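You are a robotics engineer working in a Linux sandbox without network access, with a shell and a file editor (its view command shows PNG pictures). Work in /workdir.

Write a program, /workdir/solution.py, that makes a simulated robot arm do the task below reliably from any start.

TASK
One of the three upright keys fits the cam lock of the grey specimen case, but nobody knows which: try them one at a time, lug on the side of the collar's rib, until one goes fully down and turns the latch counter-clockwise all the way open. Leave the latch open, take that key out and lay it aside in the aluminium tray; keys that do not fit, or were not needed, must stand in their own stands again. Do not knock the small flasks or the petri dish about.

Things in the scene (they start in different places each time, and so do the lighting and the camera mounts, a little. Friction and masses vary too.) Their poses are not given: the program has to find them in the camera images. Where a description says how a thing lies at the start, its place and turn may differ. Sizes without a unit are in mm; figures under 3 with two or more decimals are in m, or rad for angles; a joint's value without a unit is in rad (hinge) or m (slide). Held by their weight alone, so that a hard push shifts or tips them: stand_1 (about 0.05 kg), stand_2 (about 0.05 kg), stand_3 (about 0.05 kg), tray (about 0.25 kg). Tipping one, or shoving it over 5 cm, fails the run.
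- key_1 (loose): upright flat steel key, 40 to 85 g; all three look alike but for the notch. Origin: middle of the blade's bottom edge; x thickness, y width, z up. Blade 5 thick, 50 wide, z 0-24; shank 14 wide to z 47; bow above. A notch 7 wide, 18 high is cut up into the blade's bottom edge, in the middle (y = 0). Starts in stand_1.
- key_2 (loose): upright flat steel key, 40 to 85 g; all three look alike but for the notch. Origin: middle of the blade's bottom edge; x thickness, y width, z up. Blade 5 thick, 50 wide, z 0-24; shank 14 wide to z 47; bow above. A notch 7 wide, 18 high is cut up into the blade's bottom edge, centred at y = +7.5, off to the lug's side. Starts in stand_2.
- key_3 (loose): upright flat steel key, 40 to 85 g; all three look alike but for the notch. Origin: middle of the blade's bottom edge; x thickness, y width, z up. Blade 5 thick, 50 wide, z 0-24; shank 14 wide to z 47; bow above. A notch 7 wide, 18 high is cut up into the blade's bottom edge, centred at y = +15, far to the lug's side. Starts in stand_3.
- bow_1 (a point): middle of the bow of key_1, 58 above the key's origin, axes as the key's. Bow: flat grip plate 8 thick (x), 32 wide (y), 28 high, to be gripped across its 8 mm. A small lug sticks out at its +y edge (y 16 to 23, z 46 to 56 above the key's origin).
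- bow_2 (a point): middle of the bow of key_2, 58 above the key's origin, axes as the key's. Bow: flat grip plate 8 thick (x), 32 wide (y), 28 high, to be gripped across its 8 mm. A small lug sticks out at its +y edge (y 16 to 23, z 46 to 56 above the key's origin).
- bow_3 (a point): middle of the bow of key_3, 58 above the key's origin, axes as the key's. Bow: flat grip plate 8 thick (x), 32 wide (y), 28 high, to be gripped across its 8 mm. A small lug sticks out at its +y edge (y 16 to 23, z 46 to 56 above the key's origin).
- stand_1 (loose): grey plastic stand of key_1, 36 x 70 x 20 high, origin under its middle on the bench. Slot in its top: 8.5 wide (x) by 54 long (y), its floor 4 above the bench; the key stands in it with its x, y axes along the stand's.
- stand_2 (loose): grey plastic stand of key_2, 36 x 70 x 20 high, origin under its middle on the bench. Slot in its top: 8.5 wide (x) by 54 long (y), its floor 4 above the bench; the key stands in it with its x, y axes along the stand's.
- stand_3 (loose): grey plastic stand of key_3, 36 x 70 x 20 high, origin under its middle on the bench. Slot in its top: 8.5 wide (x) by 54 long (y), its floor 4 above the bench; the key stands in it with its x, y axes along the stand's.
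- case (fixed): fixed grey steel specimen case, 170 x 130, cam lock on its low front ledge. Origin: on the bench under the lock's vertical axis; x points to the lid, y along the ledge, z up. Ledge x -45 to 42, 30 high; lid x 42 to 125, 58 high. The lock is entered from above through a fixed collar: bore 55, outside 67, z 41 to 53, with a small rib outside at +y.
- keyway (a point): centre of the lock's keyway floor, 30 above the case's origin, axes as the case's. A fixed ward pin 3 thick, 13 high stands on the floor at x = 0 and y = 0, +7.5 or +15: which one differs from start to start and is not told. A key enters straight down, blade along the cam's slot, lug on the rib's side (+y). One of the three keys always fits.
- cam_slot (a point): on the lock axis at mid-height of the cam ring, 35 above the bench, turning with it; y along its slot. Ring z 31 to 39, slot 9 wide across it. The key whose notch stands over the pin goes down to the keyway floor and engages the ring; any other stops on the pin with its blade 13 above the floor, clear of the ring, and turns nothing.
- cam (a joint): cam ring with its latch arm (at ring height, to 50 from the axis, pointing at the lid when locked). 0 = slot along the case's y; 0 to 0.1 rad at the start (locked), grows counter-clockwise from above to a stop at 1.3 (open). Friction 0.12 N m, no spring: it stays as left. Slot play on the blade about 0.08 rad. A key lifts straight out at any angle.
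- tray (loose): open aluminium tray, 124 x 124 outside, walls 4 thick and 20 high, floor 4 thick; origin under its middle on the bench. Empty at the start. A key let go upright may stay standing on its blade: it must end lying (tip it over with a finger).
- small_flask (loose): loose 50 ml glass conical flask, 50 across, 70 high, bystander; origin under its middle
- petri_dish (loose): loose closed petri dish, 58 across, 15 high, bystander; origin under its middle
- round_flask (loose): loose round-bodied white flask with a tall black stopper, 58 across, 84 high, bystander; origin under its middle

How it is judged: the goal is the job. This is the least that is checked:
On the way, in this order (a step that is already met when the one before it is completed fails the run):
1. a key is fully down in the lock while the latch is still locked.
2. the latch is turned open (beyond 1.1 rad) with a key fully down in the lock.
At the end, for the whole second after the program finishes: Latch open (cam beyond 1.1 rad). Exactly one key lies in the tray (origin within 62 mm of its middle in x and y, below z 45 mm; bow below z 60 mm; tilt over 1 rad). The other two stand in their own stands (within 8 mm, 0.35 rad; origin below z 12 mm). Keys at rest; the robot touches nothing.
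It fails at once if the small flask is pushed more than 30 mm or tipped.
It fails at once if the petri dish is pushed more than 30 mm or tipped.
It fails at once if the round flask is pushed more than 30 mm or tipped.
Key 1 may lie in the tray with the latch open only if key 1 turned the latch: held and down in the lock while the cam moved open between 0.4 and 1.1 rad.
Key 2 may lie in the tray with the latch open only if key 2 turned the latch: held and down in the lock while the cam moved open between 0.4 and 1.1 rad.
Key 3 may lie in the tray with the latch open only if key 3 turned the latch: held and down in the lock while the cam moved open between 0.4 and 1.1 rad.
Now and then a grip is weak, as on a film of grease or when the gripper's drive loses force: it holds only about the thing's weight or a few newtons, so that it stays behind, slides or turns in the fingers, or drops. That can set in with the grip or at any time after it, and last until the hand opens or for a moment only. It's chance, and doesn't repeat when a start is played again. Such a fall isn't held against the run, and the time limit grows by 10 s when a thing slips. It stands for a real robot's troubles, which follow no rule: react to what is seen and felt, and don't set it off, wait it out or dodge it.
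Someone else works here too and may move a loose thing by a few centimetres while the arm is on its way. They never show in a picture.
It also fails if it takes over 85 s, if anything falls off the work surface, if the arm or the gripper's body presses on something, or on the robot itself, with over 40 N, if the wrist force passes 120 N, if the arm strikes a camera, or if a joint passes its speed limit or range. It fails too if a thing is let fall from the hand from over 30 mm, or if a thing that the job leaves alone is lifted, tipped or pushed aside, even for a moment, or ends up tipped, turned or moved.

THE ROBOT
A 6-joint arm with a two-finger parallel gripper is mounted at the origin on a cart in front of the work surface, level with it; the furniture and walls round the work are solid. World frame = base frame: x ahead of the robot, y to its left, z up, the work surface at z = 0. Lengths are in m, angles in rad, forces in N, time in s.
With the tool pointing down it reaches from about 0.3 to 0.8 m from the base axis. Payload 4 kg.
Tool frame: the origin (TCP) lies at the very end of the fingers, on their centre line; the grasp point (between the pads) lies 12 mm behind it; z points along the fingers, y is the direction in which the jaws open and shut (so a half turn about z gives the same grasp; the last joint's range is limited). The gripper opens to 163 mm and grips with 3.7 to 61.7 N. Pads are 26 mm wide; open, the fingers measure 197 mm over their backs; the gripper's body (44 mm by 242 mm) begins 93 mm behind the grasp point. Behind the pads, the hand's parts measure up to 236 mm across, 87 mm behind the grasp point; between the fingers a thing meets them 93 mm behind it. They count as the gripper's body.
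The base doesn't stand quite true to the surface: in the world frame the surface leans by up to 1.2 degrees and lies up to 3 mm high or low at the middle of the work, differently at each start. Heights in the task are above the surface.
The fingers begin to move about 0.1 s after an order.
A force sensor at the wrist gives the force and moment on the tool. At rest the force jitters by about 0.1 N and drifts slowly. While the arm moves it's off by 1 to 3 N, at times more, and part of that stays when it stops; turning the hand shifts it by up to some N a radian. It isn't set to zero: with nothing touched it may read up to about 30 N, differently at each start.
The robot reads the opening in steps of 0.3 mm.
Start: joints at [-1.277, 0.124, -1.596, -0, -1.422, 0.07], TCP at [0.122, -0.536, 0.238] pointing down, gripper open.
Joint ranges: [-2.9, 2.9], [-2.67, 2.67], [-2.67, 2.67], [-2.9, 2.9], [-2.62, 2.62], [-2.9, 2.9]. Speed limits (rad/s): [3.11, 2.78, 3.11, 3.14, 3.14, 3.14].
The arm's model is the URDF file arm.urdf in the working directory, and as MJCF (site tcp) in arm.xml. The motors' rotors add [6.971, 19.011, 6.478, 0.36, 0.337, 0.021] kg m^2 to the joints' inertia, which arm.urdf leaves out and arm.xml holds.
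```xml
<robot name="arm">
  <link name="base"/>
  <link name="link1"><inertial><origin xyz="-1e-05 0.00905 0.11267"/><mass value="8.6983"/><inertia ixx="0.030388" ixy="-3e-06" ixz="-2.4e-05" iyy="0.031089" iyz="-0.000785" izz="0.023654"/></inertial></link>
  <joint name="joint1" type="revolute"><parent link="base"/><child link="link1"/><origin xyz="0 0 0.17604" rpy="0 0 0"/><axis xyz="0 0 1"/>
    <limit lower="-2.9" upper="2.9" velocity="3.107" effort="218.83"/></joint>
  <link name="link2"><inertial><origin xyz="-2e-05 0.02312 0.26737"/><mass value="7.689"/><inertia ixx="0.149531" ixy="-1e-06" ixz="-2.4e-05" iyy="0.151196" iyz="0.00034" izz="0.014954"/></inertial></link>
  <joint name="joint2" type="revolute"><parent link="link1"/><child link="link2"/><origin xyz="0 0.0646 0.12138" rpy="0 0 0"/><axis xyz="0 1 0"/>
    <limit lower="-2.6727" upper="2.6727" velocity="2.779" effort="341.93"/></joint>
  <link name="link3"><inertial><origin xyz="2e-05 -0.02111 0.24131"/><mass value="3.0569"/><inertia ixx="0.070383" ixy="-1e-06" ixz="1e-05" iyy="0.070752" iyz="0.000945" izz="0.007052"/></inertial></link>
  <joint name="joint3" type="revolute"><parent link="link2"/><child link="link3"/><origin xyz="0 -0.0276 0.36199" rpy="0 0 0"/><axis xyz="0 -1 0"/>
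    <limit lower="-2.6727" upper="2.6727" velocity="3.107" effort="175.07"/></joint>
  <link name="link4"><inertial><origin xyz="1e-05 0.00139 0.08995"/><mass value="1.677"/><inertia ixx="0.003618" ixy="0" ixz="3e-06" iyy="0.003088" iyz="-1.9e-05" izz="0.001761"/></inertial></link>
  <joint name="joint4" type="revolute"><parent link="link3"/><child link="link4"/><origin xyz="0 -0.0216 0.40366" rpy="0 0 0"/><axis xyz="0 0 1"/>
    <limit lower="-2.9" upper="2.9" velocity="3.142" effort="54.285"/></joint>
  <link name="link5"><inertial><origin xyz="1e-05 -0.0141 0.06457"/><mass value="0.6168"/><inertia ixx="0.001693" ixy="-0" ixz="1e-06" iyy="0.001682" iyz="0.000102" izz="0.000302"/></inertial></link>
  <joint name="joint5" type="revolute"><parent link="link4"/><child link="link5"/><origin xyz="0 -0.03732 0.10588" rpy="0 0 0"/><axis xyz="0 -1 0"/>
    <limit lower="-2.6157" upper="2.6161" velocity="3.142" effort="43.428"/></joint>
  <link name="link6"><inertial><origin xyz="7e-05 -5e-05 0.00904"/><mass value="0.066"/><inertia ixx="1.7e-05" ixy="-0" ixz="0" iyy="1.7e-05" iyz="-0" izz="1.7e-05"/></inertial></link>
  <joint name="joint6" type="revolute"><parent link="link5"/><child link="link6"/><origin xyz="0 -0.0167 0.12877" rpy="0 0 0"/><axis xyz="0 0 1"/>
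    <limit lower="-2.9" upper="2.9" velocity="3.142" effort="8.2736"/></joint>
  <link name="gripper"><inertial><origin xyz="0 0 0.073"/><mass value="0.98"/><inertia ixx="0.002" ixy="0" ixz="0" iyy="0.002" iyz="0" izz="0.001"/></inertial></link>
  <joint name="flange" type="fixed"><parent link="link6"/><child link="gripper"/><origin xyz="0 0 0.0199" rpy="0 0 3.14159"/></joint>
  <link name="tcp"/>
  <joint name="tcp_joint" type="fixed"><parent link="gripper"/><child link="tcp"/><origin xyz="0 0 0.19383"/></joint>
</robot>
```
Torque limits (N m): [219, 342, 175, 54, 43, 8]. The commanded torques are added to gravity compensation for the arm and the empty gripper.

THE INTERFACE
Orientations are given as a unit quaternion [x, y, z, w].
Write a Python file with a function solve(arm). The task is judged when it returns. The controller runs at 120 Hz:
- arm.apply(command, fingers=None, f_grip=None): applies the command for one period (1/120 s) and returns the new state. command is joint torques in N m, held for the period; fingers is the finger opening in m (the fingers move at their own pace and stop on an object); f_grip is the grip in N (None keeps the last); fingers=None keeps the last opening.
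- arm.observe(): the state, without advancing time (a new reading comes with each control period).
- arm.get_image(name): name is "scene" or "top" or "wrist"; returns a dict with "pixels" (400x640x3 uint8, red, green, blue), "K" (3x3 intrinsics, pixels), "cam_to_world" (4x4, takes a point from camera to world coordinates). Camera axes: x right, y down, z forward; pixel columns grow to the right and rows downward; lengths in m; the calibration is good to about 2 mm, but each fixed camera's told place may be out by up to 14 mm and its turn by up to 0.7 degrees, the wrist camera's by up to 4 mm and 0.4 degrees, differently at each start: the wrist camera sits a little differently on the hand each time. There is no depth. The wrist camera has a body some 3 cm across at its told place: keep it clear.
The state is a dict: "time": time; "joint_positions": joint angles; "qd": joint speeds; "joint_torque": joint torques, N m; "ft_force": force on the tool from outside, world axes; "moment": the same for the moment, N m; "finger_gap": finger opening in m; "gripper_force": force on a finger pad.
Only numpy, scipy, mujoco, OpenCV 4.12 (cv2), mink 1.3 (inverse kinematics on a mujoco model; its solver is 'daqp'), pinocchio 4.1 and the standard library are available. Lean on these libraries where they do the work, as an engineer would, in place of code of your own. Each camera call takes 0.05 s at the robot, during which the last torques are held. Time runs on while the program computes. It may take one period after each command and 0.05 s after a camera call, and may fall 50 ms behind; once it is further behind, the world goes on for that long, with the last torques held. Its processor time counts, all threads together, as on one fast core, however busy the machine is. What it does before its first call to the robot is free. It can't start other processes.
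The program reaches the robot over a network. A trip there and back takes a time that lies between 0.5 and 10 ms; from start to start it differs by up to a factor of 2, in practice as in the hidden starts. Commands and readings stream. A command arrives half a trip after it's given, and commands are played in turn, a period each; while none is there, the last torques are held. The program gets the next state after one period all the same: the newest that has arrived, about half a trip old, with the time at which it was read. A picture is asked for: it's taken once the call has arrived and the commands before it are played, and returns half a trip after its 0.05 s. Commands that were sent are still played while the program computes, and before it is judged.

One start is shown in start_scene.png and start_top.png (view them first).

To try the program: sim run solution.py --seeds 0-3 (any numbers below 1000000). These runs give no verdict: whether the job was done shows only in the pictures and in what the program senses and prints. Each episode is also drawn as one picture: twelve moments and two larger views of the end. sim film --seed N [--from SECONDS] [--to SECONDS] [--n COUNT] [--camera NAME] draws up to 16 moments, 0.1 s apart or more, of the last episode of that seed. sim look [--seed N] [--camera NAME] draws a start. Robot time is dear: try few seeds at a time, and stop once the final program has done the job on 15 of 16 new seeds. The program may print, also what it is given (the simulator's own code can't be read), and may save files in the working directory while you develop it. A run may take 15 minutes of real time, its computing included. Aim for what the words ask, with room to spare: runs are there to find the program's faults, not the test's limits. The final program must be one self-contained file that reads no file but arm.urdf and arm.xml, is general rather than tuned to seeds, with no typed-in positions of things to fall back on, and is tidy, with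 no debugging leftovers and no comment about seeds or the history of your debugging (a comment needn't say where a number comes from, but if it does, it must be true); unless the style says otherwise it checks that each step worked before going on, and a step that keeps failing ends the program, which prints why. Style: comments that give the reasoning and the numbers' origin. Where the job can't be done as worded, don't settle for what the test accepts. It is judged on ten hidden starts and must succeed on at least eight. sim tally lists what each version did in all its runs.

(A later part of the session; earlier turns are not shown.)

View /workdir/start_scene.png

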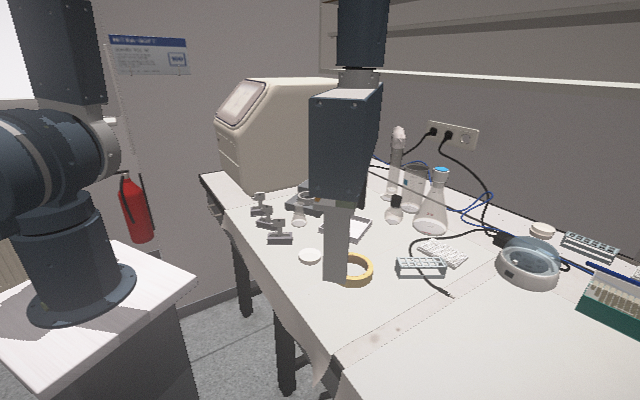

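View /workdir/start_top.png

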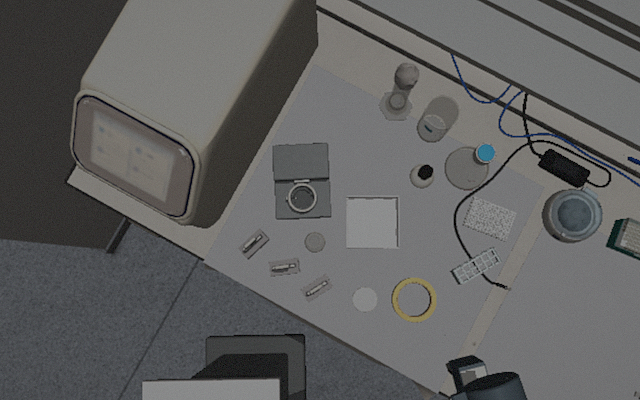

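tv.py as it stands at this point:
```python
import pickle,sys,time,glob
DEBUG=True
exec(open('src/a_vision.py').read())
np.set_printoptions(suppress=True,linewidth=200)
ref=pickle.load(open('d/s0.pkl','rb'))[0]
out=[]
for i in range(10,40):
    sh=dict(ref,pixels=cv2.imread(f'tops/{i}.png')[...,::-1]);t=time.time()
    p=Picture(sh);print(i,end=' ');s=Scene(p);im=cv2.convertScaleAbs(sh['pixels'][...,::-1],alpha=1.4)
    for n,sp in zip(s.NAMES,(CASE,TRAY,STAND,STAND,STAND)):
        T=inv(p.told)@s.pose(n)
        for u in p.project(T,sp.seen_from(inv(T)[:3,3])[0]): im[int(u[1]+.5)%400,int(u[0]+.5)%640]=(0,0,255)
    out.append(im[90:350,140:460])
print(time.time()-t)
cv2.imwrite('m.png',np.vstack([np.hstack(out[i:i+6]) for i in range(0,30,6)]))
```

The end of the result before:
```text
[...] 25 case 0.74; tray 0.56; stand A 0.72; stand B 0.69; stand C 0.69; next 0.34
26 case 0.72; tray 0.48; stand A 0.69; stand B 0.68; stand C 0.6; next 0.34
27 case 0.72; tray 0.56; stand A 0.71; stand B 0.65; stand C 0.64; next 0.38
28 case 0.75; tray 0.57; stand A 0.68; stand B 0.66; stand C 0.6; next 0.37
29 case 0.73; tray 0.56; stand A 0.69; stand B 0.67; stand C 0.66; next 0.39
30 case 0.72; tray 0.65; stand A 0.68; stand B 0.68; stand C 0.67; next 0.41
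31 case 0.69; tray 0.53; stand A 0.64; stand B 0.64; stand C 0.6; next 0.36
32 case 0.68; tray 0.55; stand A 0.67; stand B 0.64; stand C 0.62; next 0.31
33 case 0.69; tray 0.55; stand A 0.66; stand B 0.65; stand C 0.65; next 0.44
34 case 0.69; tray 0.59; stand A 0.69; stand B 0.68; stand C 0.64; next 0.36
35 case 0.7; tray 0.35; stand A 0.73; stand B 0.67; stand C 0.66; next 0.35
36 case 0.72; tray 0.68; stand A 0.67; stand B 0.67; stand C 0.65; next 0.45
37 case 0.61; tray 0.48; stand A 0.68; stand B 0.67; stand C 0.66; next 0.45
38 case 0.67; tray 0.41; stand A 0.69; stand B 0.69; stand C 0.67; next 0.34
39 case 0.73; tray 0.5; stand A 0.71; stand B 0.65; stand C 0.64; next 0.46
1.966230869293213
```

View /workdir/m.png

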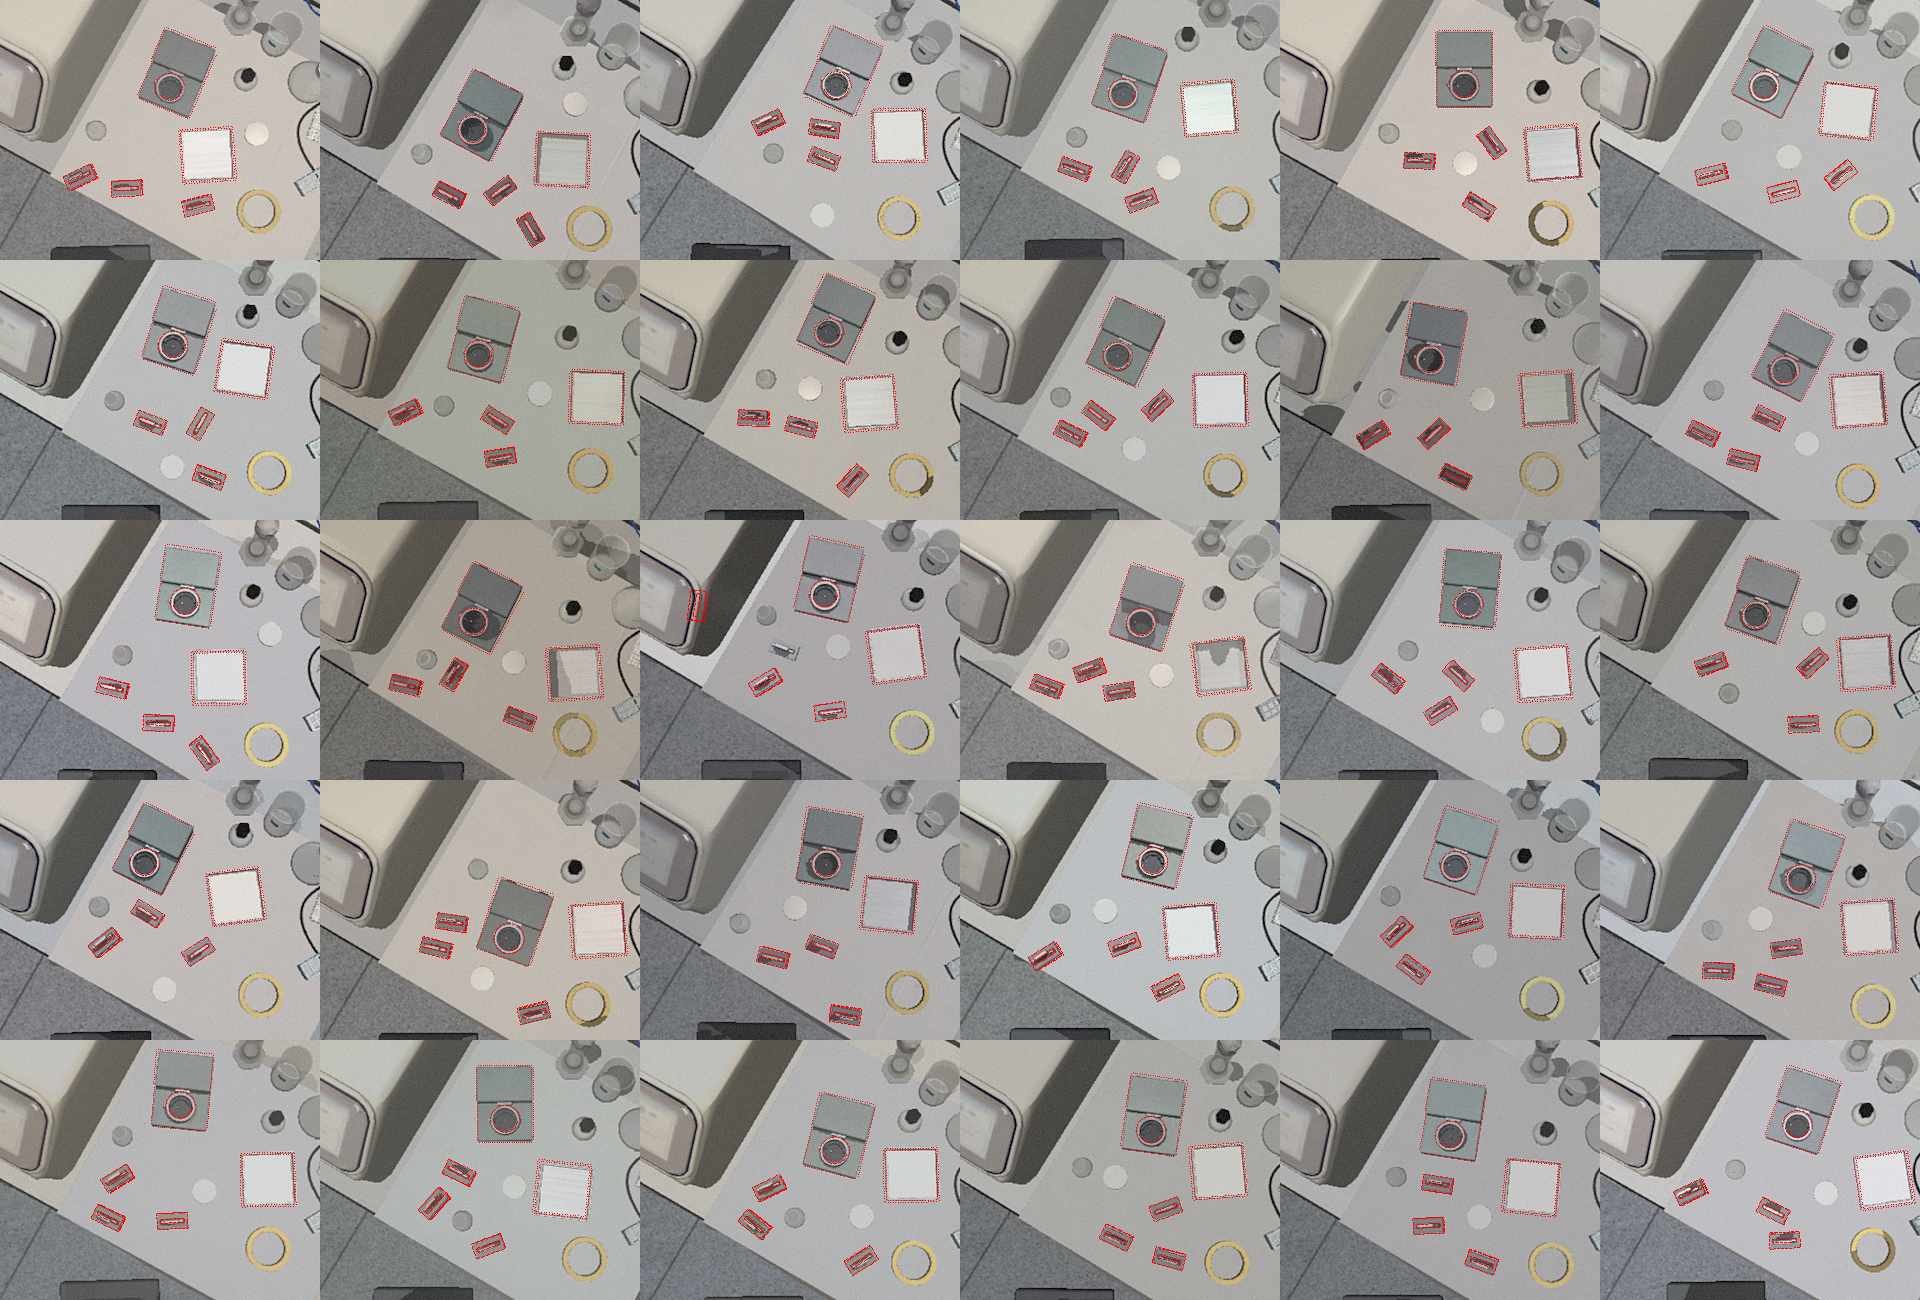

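```bash
cd /workdir; cat > tv2.py <<'E'
import pickle,sys,time,glob
DEBUG=True
exec(open('src/a_vision.py').read())
np.set_printoptions(suppress=True,linewidth=200)
out=[]
def draw(sh,p,T,sp,w=70):
    c=p.project(T,np.array([[0,0,.03]]))[0].astype(int)
    M=np.array([[3,0,-3*(c[0]-w)],[0,3,-3*(c[1]-w)]],float)
    im=cv2.convertScaleAbs(cv2.warpAffine(sh['pixels'][...,::-1],M,(6*w,6*w),flags=cv2.INTER_CUBIC),alpha=1.4)
    for u in p.project(T,sp.seen_from(inv(T)[:3,3])[0]): cv2.circle(im,np.int32((M@np.r_[u,1]).round()),1,(0,0,255),-1)
    return im
for f,idx in (('p0',range(2,9)),('p1',range(2,9))):
    ims,L=pickle.load(open(f'd/{f}.pkl','rb'))
    s=Scene(Picture(ims[0])); seen=set()
    for i in idx:
        sh=ims[i];p=Picture(sh,sh['T'],sh['gap']);print('view',i)
        for n in s.NAMES:
            if n=='tray':continue
            T=s.to_camera(p)@s.pose(n);u=p.project(T,np.array([[0,0,.02]]))[0]
            if not(30<u[0]<610 and 30<u[1]<290 and p.free[int(u[1]),int(u[0])]):continue
            sp,pl=(CASE,CASE_PLAN) if n=='case' else (STAND.plus(KEY_BODY,frame(z=.004)),STAND_PLAN)
            t=time.time()
            if s.locate(p,n,sp,pl,0 if n in seen else .04,.21): seen.add(n)
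            T=s.to_camera(p)@s.pose(n)
            if n!='case':
                print('      lug',[np.round(p.support(LUG.plus(KEY_BODY,edges=False),T@frame(z=.004,yaw=y)),2) for y in(0,np.pi)],round(time.time()-t,3))
                sp=STAND.plus(KEY,frame(z=.004,yaw=np.pi))
            out.append(draw(sh,p,T,sp,55))
    print(np.sqrt(np.diag(s.P))*1e3)
while len(out)%6: out.append(out[0]*0)
cv2.imwrite('m.png',np.vstack([np.hstack(out[i:i+6]) for i in range(0,len(out),6)]))
E
python tv2.py
```

View /workdir/m.png

```text
case 0.69; tray 0.49; stand A 0.61; stand B 0.58; stand C 0.54; next 0.34
view 2
  stand A r0.04 share 0.78 n 179 [ 343.5 -317.5 -594.5] [ -0.3  13.8 -23.7] [ 0.5 -0.1  0.  -0.  -0.3  1.3 -1.9 -0.8 -5.6]
      lug [array([ 0.61, 18.  ]), array([ 0.18, 13.  ])] 0.049
  stand B r0.04 share 0.76 n 244 [ 469.6  -98.7 -526.2] [ 0.8 17.6 44.6] [ 0.6  0.5  0.  -0.1 -0.4  2.1 -3.1 -6.8 -5.1]
      lug [array([ 0.8, 15. ]), array([ 0.27, 26.  ])] 0.049
  stand C r0.04 share 0.84 n 178 [ 387.4 -240.   969.3] [  1.1  13.8 -59.9] [ 0.5 -0.2 -0.1 -0.1 -0.5  2.6 -3.8 -1.1 -8.5]
      lug [array([ 0.47, 13.  ]), array([ 0.55, 18.  ])] 0.051
view 3
  case r0.04 share 0.53 n 130 [ 601.9 -247.1 -177.8] [-4.4 14.2  3.8] [ -0.5  -0.9  -0.4  -0.1  -0.3   1.9  -2.7  -0.5 -12.2]
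  stand A r0 share 0.70 n 179 [ 343.2 -317.  -585.8] [-0.3  1.2  8.6] [  0.2  -1.1  -0.4   0.9  -0.9   1.8  -2.8  -1.9 -13.9]
      lug [array([ 0.42, 18.  ]), array([ 0.56, 13.  ])] 0.021
  stand B r0 share 0.72 n 238 [ 469.9 -100.3 -524.5] [ 0.4 -1.4  2.6] [  1.3  -1.9  -0.9   0.    0.3   2.2  -3.1  -3.3 -12. ]
      lug [array([ 0.93, 15.  ]), array([ 0.28, 26.  ])] 0.023
  stand C r0 share 0.82 n 176 [ 387.5 -240.7  963.9] [ 0.   0.2 -4.6] [  0.8  -2.2  -1.    0.1   0.    2.5  -3.6  -2.2 -14.7]
      lug [array([ 0.8, 11. ]), array([ 0.52, 18.  ])] 0.022
view 4
  case r0 share 0.55 n 166 [ 601.9 -247.5 -186. ] [-0.5 -0.4 -8.1] [  1.1  -0.9  -2.5  -0.3  -0.    2.3  -3.3  -0.5 -16.3]
  stand A r0 share 0.73 n 229 [ 341.5 -317.9 -590.4] [-0.8  0.2 -0.6] [  1.1   1.7  -4.   -1.3  -0.6   2.4  -3.7   3.3 -19.9]
      lug [array([ 0.75, 26.  ]), array([ 0.11, 20.  ])] 0.02
  stand C r0 share 0.85 n 164 [ 387.2 -240.   961.7] [ 0.  -0.   0.9] [  1.5   0.9  -3.5  -1.   -0.4   2.5  -3.8   1.8 -19.1]
      lug [array([0., 0.]), array([ 0.63, 18.  ])] 0.018
view 5
  case r0 share 0.59 n 131 [ 603.3 -247.6 -191.2] [ 1.1 -0.4 -4.2] [ -1.    1.8  -7.1  -0.5  -1.4   2.5  -4.1  -0.8 -20.5]
  stand B r0 share 0.31 n 159 [ 471. -100. -532.] [-0.3 -0.7  0.6] [ -0.2   0.8  -7.6  -0.3  -1.    2.5  -3.9   1.9 -17.5]
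      lug [array([0., 0.]), array([ 0.05, 26.  ])] 0.02
view 6
  stand A r0 share 0.62 n 233 [ 341.6 -317.7 -594.6] [-0.1 -0.2 -2. ] [ -0.4   1.4  -6.6  -0.5  -1.1   2.6  -4.1  -0.2 -19.8]
      lug [array([ 0.41, 26.  ]), array([ 0.4, 15. ])] 0.022
  stand B r0 share 0.72 n 233 [ 470.6  -99.8 -530.5] [-0.5 -0.4  1.4] [  0.6  -0.5  -5.8  -0.   -0.7   2.6  -4.1   0.4 -17.6]
      lug [array([ 0.73, 15.  ]), array([ 0.06, 26.  ])] 0.024
  stand C r0 share 0.74 n 180 [ 387.4 -239.8  959.6] [-0.1 -0.  -0.3] [  0.8  -0.8  -5.7   0.   -0.6   2.7  -4.1   0.5 -17.3]
      lug [array([ 0.54, 12.  ]), array([ 0.05, 18.  ])] 0.019
view 7
  case r0 share 0.44 n 46 [ 603.1 -247.6 -188.8] [-0.   0.   0.5] [  0.5  -0.9  -5.5   0.   -0.7   2.6  -4.    0.3 -17.4]
  stand A r0 share 0.75 n 135 [ 341.8 -318.2 -592.7] [ 0.2 -0.1  0.6] [  0.1   0.6  -4.9  -0.6  -0.7   2.4  -3.7  -0.1 -16.3]
      lug [array([ 0.6, 18. ]), array([0.43, 5.  ])] 0.02
  stand C r0 share 0.75 n 170 [ 387.5 -240.2  960.9] [ 0.  -0.1  1. ] [ -0.2   0.7  -4.6  -0.7  -0.8   2.4  -3.6  -0.  -16.4]
      lug [array([ 0.61, 18.  ]), array([ 0.17, 16.  ])] 0.021
view 8
  case r0 share 0.21 n 142 [ 602.8 -247.7 -187.5] [-0.  -0.1 -0.2] [ -0.1   0.8  -4.9  -0.7  -0.7   2.5  -3.7   0.2 -16.2]
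[ 1.34739961  1.41273507  1.1494413   0.44229713  0.62414247  1.86937756  1.92961111  2.69555059  2.13981589  0.26630477  0.23539551  3.33508285 20.         20.         20.          0.17873377
  0.22696197  4.99273464  0.25867258  0.29990394  5.59819785  0.16452992  0.16804905  5.07921187]
case 0.68; tray 0.66; stand A 0.69; stand B 0.68; stand C 0.61; next 0.37
view 2
  stand A r0.04 share 0.87 n 176 [ 448.3 -264.4 -580. ] [ 16.9 -10.2  -9.2] [-0.2 -0.1 -0.  -0.  -0.2  0.7 -1.   2.2  0.4]
      lug [array([ 0.58, 13.  ]), array([ 0.6, 18. ])] 0.049
  stand B r0.04 share 0.84 n 179 [ 361.8 -269.3  154.8] [ 15.3 -10.1  25.6] [-0.3 -0.2 -0.1 -0.  -0.2  1.1 -1.7  4.3 -1.2]
      lug [array([ 0.7, 14. ]), array([ 0.53, 18.  ])] 0.044
  stand C r0.04 share 0.77 n 238 [473.5 -42.8 398.3] [ 19.6  -1.1 -30.9] [-0.2  0.1  0.1 -0.2 -0.3  1.3 -1.8  0.5  0.8]
      lug [array([ 0.76, 18.  ]), array([ 0.08, 26.  ])] 0.051
view 3
  stand A r0 share 0.78 n 191 [ 446.8 -262.5 -584.2] [-1.8  1.9 -4.1] [ 1.   0.3 -0.3  0.3 -2.3  0.8 -2.   3.1  1. ]
      lug [array([ 0.48, 22.  ]), array([ 0.26, 22.  ])] 0.023
  stand B r0 share 0.70 n 239 [ 358.9 -266.7  157.4] [-1.   0.7  2.9] [ 1.4  4.4  0.2 -1.1 -3.   0.5 -2.1  5.6  1.9]
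      lug [array([ 0.52, 19.  ]), array([ 0.05, 26.  ])] 0.023
view 4
  case r0.04 share 0.84 n 132 [ 591.8 -221.2 -326.5] [ 12.9  -4.5 -64.9] [ 2.2  4.7  0.2 -1.4 -2.5  0.3 -1.6  8.   0.2]
  stand C r0 share 0.31 n 208 [468.6 -39.9 405.7] [-2.6  1.1  8.3] [ 1.7  5.1  7.8 -2.7 -3.4  0.2 -1.6  8.3 -0.9]
      lug [array([0., 0.]), array([ 0.44, 26.  ])] 0.024
view 5
  case r0 share 0.86 n 191 [ 592.6 -222.6 -318.9] [ 0.8 -1.5  7.6] [ 4.7  6.5 -0.7 -2.5 -0.9 -0.  -0.3  7.8 -1.2]
  stand A r0 share 0.70 n 112 [ 446.3 -262.9 -584.4] [0.  0.1 0.4] [ 4.7  6.8 -0.6 -2.6 -0.9  0.  -0.4  7.8 -1.6]
      lug [array([ 0.54, 18.  ]), array([0., 0.])] 0.021
  stand B r0 share 0.40 n 216 [ 359.3 -267.8  156.3] [ 0.1 -0.  -0.5] [ 4.8  7.4 -0.9 -2.7 -0.9  0.1 -0.4  7.5 -1.6]
      lug [array([ 0.35, 26.  ]), array([ 0.01, 11.  ])] 0.022
view 6
  case r0 share 0.89 n 133 [ 592.6 -222.6 -319.4] [-0.1  0.1 -0.3] [ 4.9  6.3 -0.4 -2.4 -0.9  0.  -0.4  8.3 -2.1]
  stand A r0 share 0.43 n 159 [ 446.2 -263.  -583.7] [-0.1 -0.1  0.4] [ 4.2  5.6  0.2 -2.3 -1.  -0.2 -0.3  7.9 -1.2]
      lug [array([0., 0.]), array([ 0.03, 18.  ])] 0.022
view 7
  stand A r0 share 0.81 n 159 [ 446.2 -263.1 -583.6] [-0.  -0.1  0.1] [ 3.7  5.2  0.6 -2.1 -1.1 -0.3 -0.3  7.5 -1. ]
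      lug [array([ 0.58, 18.  ]), array([0., 0.])] 0.023
  stand B r0 share 0.54 n 244 [ 359.2 -268.3  161.2] [-0.2 -0.2  2.9] [ 3.4  4.1  1.5 -1.9 -1.1 -0.4 -0.2  6.9 -0.4]
      lug [array([ 0.6, 26. ]), array([ 0.06, 23.  ])] 0.023
  stand C r0 share 0.76 n 221 [469.2 -45.1 390.9] [-1.5 -1.8 -5.7] [ 4.1 -0.9  2.1 -0.4 -0.9 -0.4  0.1 11.9 -0.8]
      lug [array([ 0.87, 13.  ]), array([ 0.14, 26.  ])] 0.026
view 8
  stand B r0 share 0.74 n 234 [ 359.  -268.6  160.4] [ 0.  -0.2 -0.5] [ 3.4 -1.5  3.  -0.3 -1.1 -0.5  0.1 11.3 -0.6]
      lug [array([ 0.69, 26.  ]), array([ 0.04, 18.  ])] 0.022
  stand C r0 share 0.77 n 209 [469.1 -45.4 394.6] [ 0.1 -0.3  2. ] [ 2.4 -1.8  3.1 -0.2 -1.4 -0.5  0.2 11.3 -0.8]
      lug [array([ 0.87, 18.  ]), array([ 0.18, 26.  ])] 0.024
[ 1.52036119  1.01363219  1.05807589  0.31852412  0.67045176  1.86011316  1.9187256   2.46807523  1.32997349  0.14923025  0.17890989  2.36624987 20.         20.         20.          0.12463104
  0.17257544  5.33641657  0.12176131  0.17613095  5.24922485  0.22483033  0.26164705  5.33552515]
```

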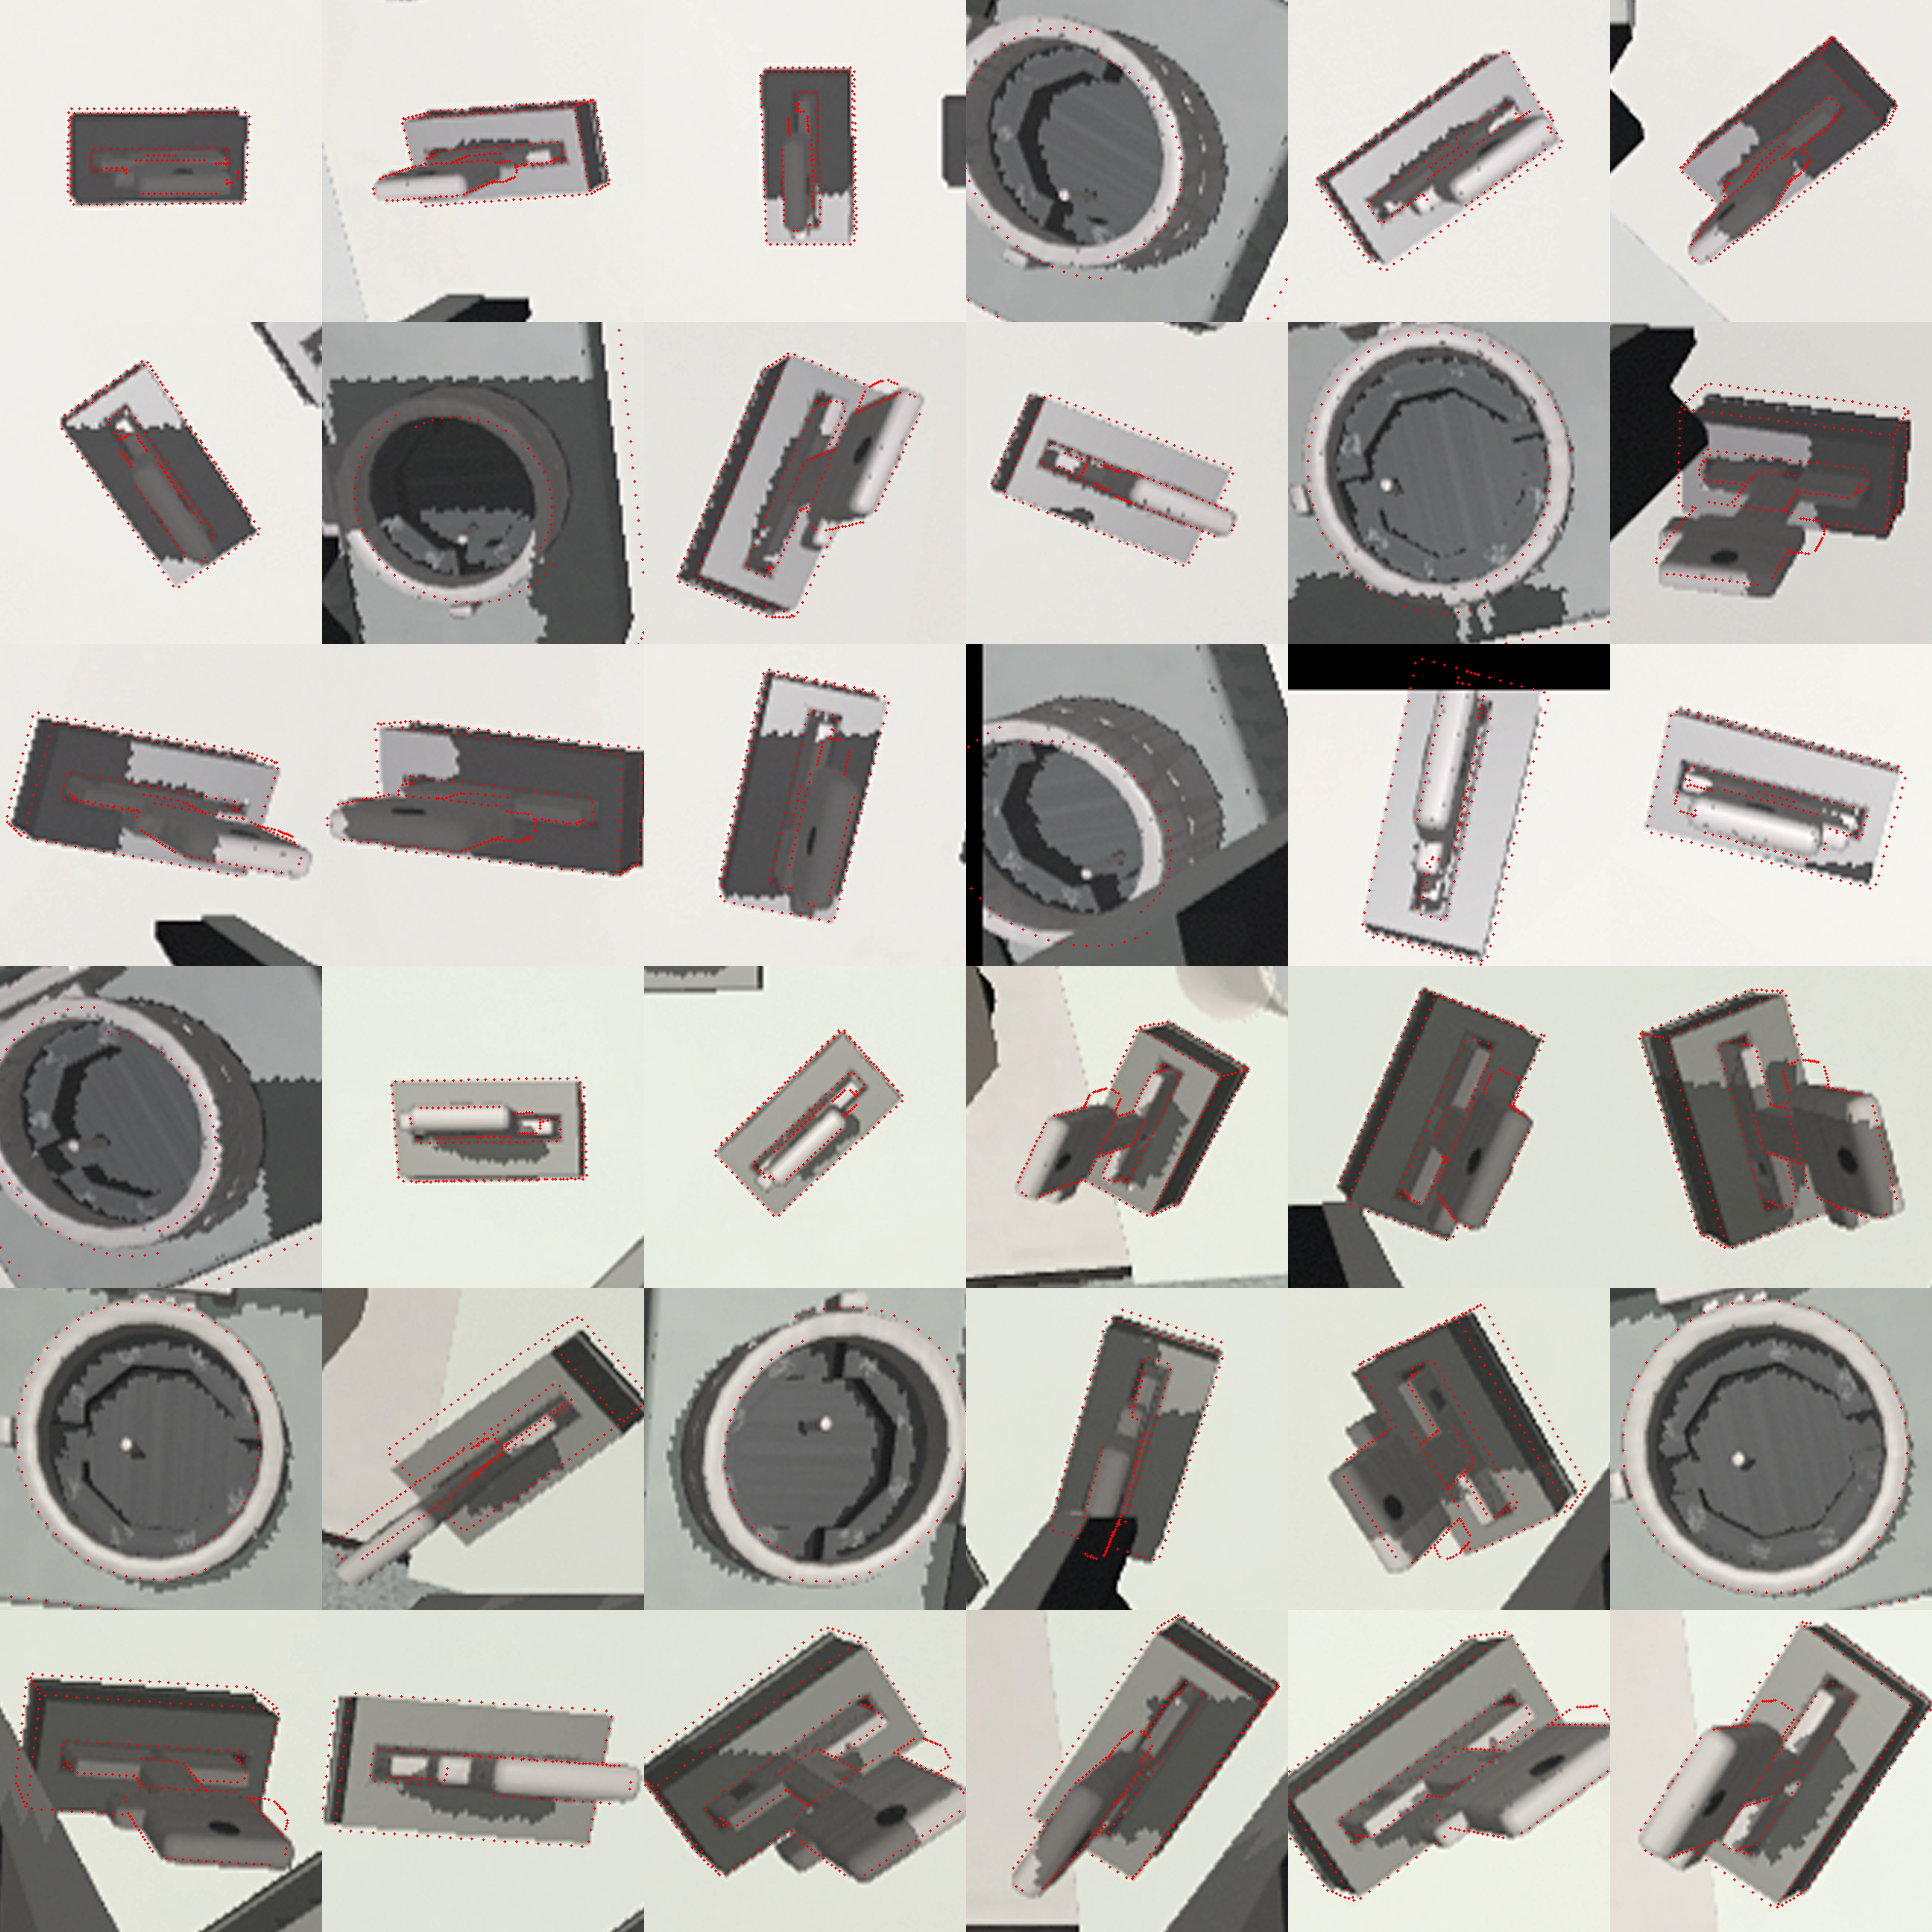

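```bash
cd /workdir; cat > tb.py <<'E'
import pickle,sys,time,glob
DEBUG=False
exec(open('src/a_vision.py').read())
from scipy.optimize import least_squares
np.set_printoptions(suppress=True,linewidth=200,precision=2)
class PP(Picture):
    ex=np.zeros(5)
    def project(s,T,pts):
        p=carry(T,pts);u=p[:,:2]/p[:,2:];r2=(u*u).sum(1,keepdims=True);e=PP.ex
        return u*(1+e[0]*r2+e[4]*r2*r2)*s.K[0,0]*(1+e[1])+s.K[:2,2]+e[2:4]*100
for f,idx in (('p0',range(2,9)),('p1',range(2,10))):
  ims,L=pickle.load(open(f'd/{f}.pkl','rb'))
  for use in ([0,0,0,0,0],[1,0,0,0,0],[1,1,1,1,0],[1,1,1,1,1]):
    PP.ex=np.zeros(5);use=np.array(use)
    s=Scene(Picture(ims[0])); seen=set();obs=[];P0=np.sqrt(np.diag(s.P))[:9]
    for i in idx:
        sh=ims[i];p=PP(sh,sh['T'],sh['gap'])
        for n in s.NAMES:
            if n=='tray':continue
            T=s.to_camera(p)@s.pose(n);u=p.project(T,np.array([[0,0,.02]]))[0]
            if not(30<u[0]<610 and 30<u[1]<290 and p.free[int(u[1]),int(u[0])]):continue
            sp,pl=(CASE,CASE_PLAN) if n=='case' else (STAND.plus(KEY,frame(z=.004)),STAND_PLAN)
            if n not in seen and s.locate(p,n,sp,pl,.04,.21): seen.add(n)
            obs.append((i,p,n,sp))
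    x=np.r_[s.x,np.zeros(5)]
    for w in (8,8,6,5,4,3,2,2):
        PP.ex=x[24:]*use
        E=[p.edges(sp,s.to_camera(p,x)@s.pose(n,x),w) for i,p,n,sp in obs]
        def res(x,split=False):
            PP.ex=x[24:]*use
            r=[((p.project(s.to_camera(p,x)@s.pose(n,x),e[0])-e[2])*e[1]).sum(1)*np.sqrt(e[3]) for (i,p,n,sp),e in zip(obs,E)]
            return r if split else np.r_[np.concatenate(r),x[:9]/P0*.5,x[24:]]
        x=least_squares(res,x,loss='cauchy',f_scale=.3*w,x_scale=.01,max_nfev=8).x
    sh=[p.support(sp,s.to_camera(p,x)@s.pose(n,x))[0] for i,p,n,sp in obs]
    print(f,use,x[:9]*1e3,(x[24:]*1e3),'rms',np.std(np.concatenate(res(x,True))).round(3),'share',np.mean(sh).round(3));print('   ',np.array(sh))
E
python tb.py
```

```text
p0 [0 0 0 0 0] [ -0.92  -8.63  -0.5    1.24  -0.41   3.13  -1.57   6.88 -17.4 ] [0. 0. 0. 0. 0.] rms 0.78 share 0.762
    [0.74 0.74 0.82 0.75 0.77 0.74 0.8  0.91 0.77 0.85 0.82 0.7  0.7  0.69 0.72 0.67 0.84 0.77 0.7 ]
p0 [1 0 0 0 0] [ -1.92  -9.15  -0.39   1.32  -0.7    2.47  -1.83   6.38 -17.94] [-3.09  0.    0.    0.    0.  ] rms 0.784 share 0.762
    [0.74 0.74 0.83 0.75 0.78 0.74 0.78 0.91 0.77 0.86 0.82 0.7  0.7  0.69 0.72 0.66 0.84 0.79 0.69]
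p0 [1 1 1 1 0] [ -1.12 -12.9   -0.71   1.96  -0.25  -0.37   1.51   8.72 -15.5 ] [ -7.15 -21.45   6.03 -11.93   0.  ] rms 0.758 share 0.757
    [0.77 0.75 0.81 0.71 0.78 0.74 0.79 0.91 0.78 0.86 0.81 0.69 0.7  0.65 0.71 0.64 0.82 0.78 0.69]
p0 [1 1 1 1 1] [ -7.5  -10.87  -1.31   1.84  -0.9    0.69  -0.35   2.38 -21.53] [ 61.41 -19.23  -0.33 -19.33 -93.43] rms 0.783 share 0.741
    [0.74 0.72 0.83 0.79 0.78 0.73 0.78 0.91 0.77 0.83 0.81 0.66 0.69 0.67 0.73 0.49 0.82 0.78 0.56]
p1 [0 0 0 0 0] [-1.97 -2.19  5.13 -0.77 -2.67  0.21  2.78 16.22 -0.45] [0. 0. 0. 0. 0.] rms 0.755 share 0.789
    [0.85 0.81 0.75 0.74 0.72 0.86 0.8  0.89 0.8  0.77 0.85 0.72 0.75 0.79 0.8  0.77 0.74 0.78]
p1 [1 0 0 0 0] [-2.07 -2.22  5.24 -0.76 -2.72  0.16  2.86 16.5  -0.94] [-1.36  0.    0.    0.    0.  ] rms 0.753 share 0.786
    [0.85 0.81 0.75 0.73 0.72 0.86 0.8  0.9  0.79 0.77 0.85 0.72 0.74 0.78 0.8  0.77 0.74 0.77]
p1 [1 1 1 1 0] [-4.72  1.89  5.05 -0.47 -2.27  0.36  1.99 17.7  -0.38] [ -3.62   4.75 -18.59 -11.07   0.  ] rms 0.751 share 0.782
    [0.86 0.81 0.74 0.73 0.72 0.83 0.81 0.9  0.75 0.78 0.85 0.72 0.74 0.77 0.79 0.76 0.76 0.77]
p1 [1 1 1 1 1] [-6.61  1.15  4.87 -0.29 -2.32  0.3   2.2  17.43 -0.06] [-16.61   6.74 -17.67 -16.75  11.89] rms 0.747 share 0.782
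    [0.86 0.82 0.75 0.7  0.72 0.84 0.81 0.9  0.73 0.77 0.85 0.72 0.76 0.77 0.79 0.77 0.75 0.78]
```

```bash
cd /workdir; cat > tc.py <<'E'
import pickle
DEBUG=False
exec(open('src/a_vision.py').read())
np.set_printoptions(suppress=True,linewidth=200,precision=1)
n=np.array([.497,.868]);t=np.array([.868,-.497]); w=np.array([.515,-.021])
out=[]
for f,i,x in (('p0',2,[ -0.92,-8.63,-0.5,1.24,-0.41,3.13]),('p0',6,[ -0.92,-8.63,-0.5,1.24,-0.41,3.13]),('p1',2,[-1.97,-2.19,5.13,-0.77,-2.67,0.21]),('p1',8,[-1.97,-2.19,5.13,-0.77,-2.67,0.21])):
    sh=pickle.load(open(f'd/{f}.pkl','rb'))[0][i];x=np.array(x)*1e-3
    T=turned(x[:3],x[3:])@inv(sh['cam_to_world'])
    o=w+.1*n+.1*t;s=1/2000
    A=np.array([[-n[0]*s,-t[0]*s,o[0]],[-n[1]*s,-t[1]*s,o[1]],[0,0,0.003],[0,0,1]])
    im=cv2.warpPerspective(sh['pixels'][...,::-1],sh['K']@T[:3]@A,(500,500),flags=cv2.WARP_INVERSE_MAP|cv2.INTER_CUBIC)
    im[::100,::2]=(0,0,255);im[::2,::100]=(0,0,255);out.append(im)
cv2.imwrite('m.png',np.hstack(out))
ref=pickle.load(open('d/s0.pkl','rb'))[0]
g=lambda a:cv2.equalizeHist(cv2.cvtColor(a,cv2.COLOR_RGB2GRAY))
sift=cv2.SIFT_create();k0,d0=sift.detectAndCompute(g(ref['pixels']),None)
for i in range(10,40):
    px=cv2.imread(f'tops/{i}.png')[...,::-1].copy();k,d=sift.detectAndCompute(g(px),None)
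    m=[a for a,b in cv2.BFMatcher().knnMatch(d,d0,2) if a.distance<.75*b.distance and k0[a.trainIdx].pt[0]>370 and k0[a.trainIdx].pt[1]>90]
    H,inl=cv2.estimateAffinePartial2D(np.float32([k[a.queryIdx].pt for a in m]),np.float32([k0[a.trainIdx].pt for a in m]),ransacReprojThreshold=2)
    s=Scene(Picture(dict(ref,pixels=cv2.warpAffine(px,H,(640,400),borderMode=cv2.BORDER_REPLICATE))))
    r=[]
    for nm in s.STANDS:
        x,y,a=s.x[s.slot(nm)];p=np.array([x+.016,y-.004]);c=carry(frame(*p,0,a),np.array([[sx*.121,sy*.022,0] for sx in(-1,1) for sy in np.linspace(-1,1,5)]+[[u,sy*.022,0] for u in np.linspace(-.121,.121,30) for sy in(-1,1)]))[:,:2]-w
        r.append((np.max([-.009-c@n,-.045-c@t],axis=0).min()*1e3,(p-w)@n*1e3,(p-w)@t*1e3,a*57))
    x,y,a=s.x[s.slot('case')]
    print(i,inl.sum(),np.array(sorted(r)[0]),'lock',round((np.array([x+.013,y-.005])-w)@n*1e3),round(a,2))
E
python tc.py
```

View /workdir/m.png

```text
10 69 [-37.5 -70.8 -69.   24.5] lock -164 -0.42
11 49 [ 128.2 -165.1  -32.3  -26.8] lock -144 -0.5
12 63 [-25.  -95.2  94.8  24.5] lock -194 -0.42
13 59 [  70.4 -119.2  -32.7  -21.1] lock -144 -0.34
14 51 [  69.1 -150.4   48.6   -4. ] lock -165 -0.02
15 36 [   4.8 -112.4  -30.8   13.1] lock -128 -0.5
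16 49 [ 133.  -181.8   29.1  -21.1] lock -146 -0.34
17 473 [-70.8 -43.8 -26.8  24.5] lock -136 -0.26
18 80 [ 10.2 -91.6   0.5  -4. ] lock -157 -0.42
19 67 [  78.4 -114.2  -24.   -32.5] lock -133 -0.42
20 48 [-32.7 -92.2 -51.   30.2] lock -134 -0.18
21 62 [  68.3 -105.2  -23.4  -26.8] lock -200 -0.42
22 36 [  40.7 -100.9   -5.7  -15.4] lock -151 -0.18
23 32 [  7.5 -78.6 -47.3  -9.7] lock -147 -0.42
24 43 [   3.9 -128.8   -4.1   30.2] lock -154 -0.26
25 43 [ 24.5 -73.3 -53.2 -21.1] lock -196 -0.26
26 51 [ 47.5 -93.4   7.3 -38.2] lock -178 -0.1
27 65 [ -10.5 -103.9   19.1   18.8] lock -141 -0.34
28 45 [ -26.6 -101.8   -2.3   35.9] lock -104 -0.5
29 67 [  29.7 -111.    72.2   -4. ] lock -252 -0.34
30 48 [ 110.2 -170.4  -26.4  -15.4] lock -171 -0.18
31 71 [-37.6 -73.  -67.7  30.2] lock -190 -0.26
32 28 [ -20.6 -110.1   28.4   41.6] lock -159 -0.34
33 27 [  48.  -129.4  -35.4   -4. ] lock -197 -0.34
34 46 [-30.  -94.9  39.9  30.2] lock -150 -0.18
35 68 [ -17.7 -114.2   -3.8   47.3] lock -165 -0.02
36 37 [ -12.3 -102.1   52.6   18.8] lock -199 -0.26
37 42 [ 181.2 -295.5   97.1   18.8] lock -178 -0.1
38 37 [  92.3 -163.4   96.4   -9.7] lock -141 -0.18
39 47 [-70.8 -43.8 -26.8  24.5] lock -194 -0.34
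```

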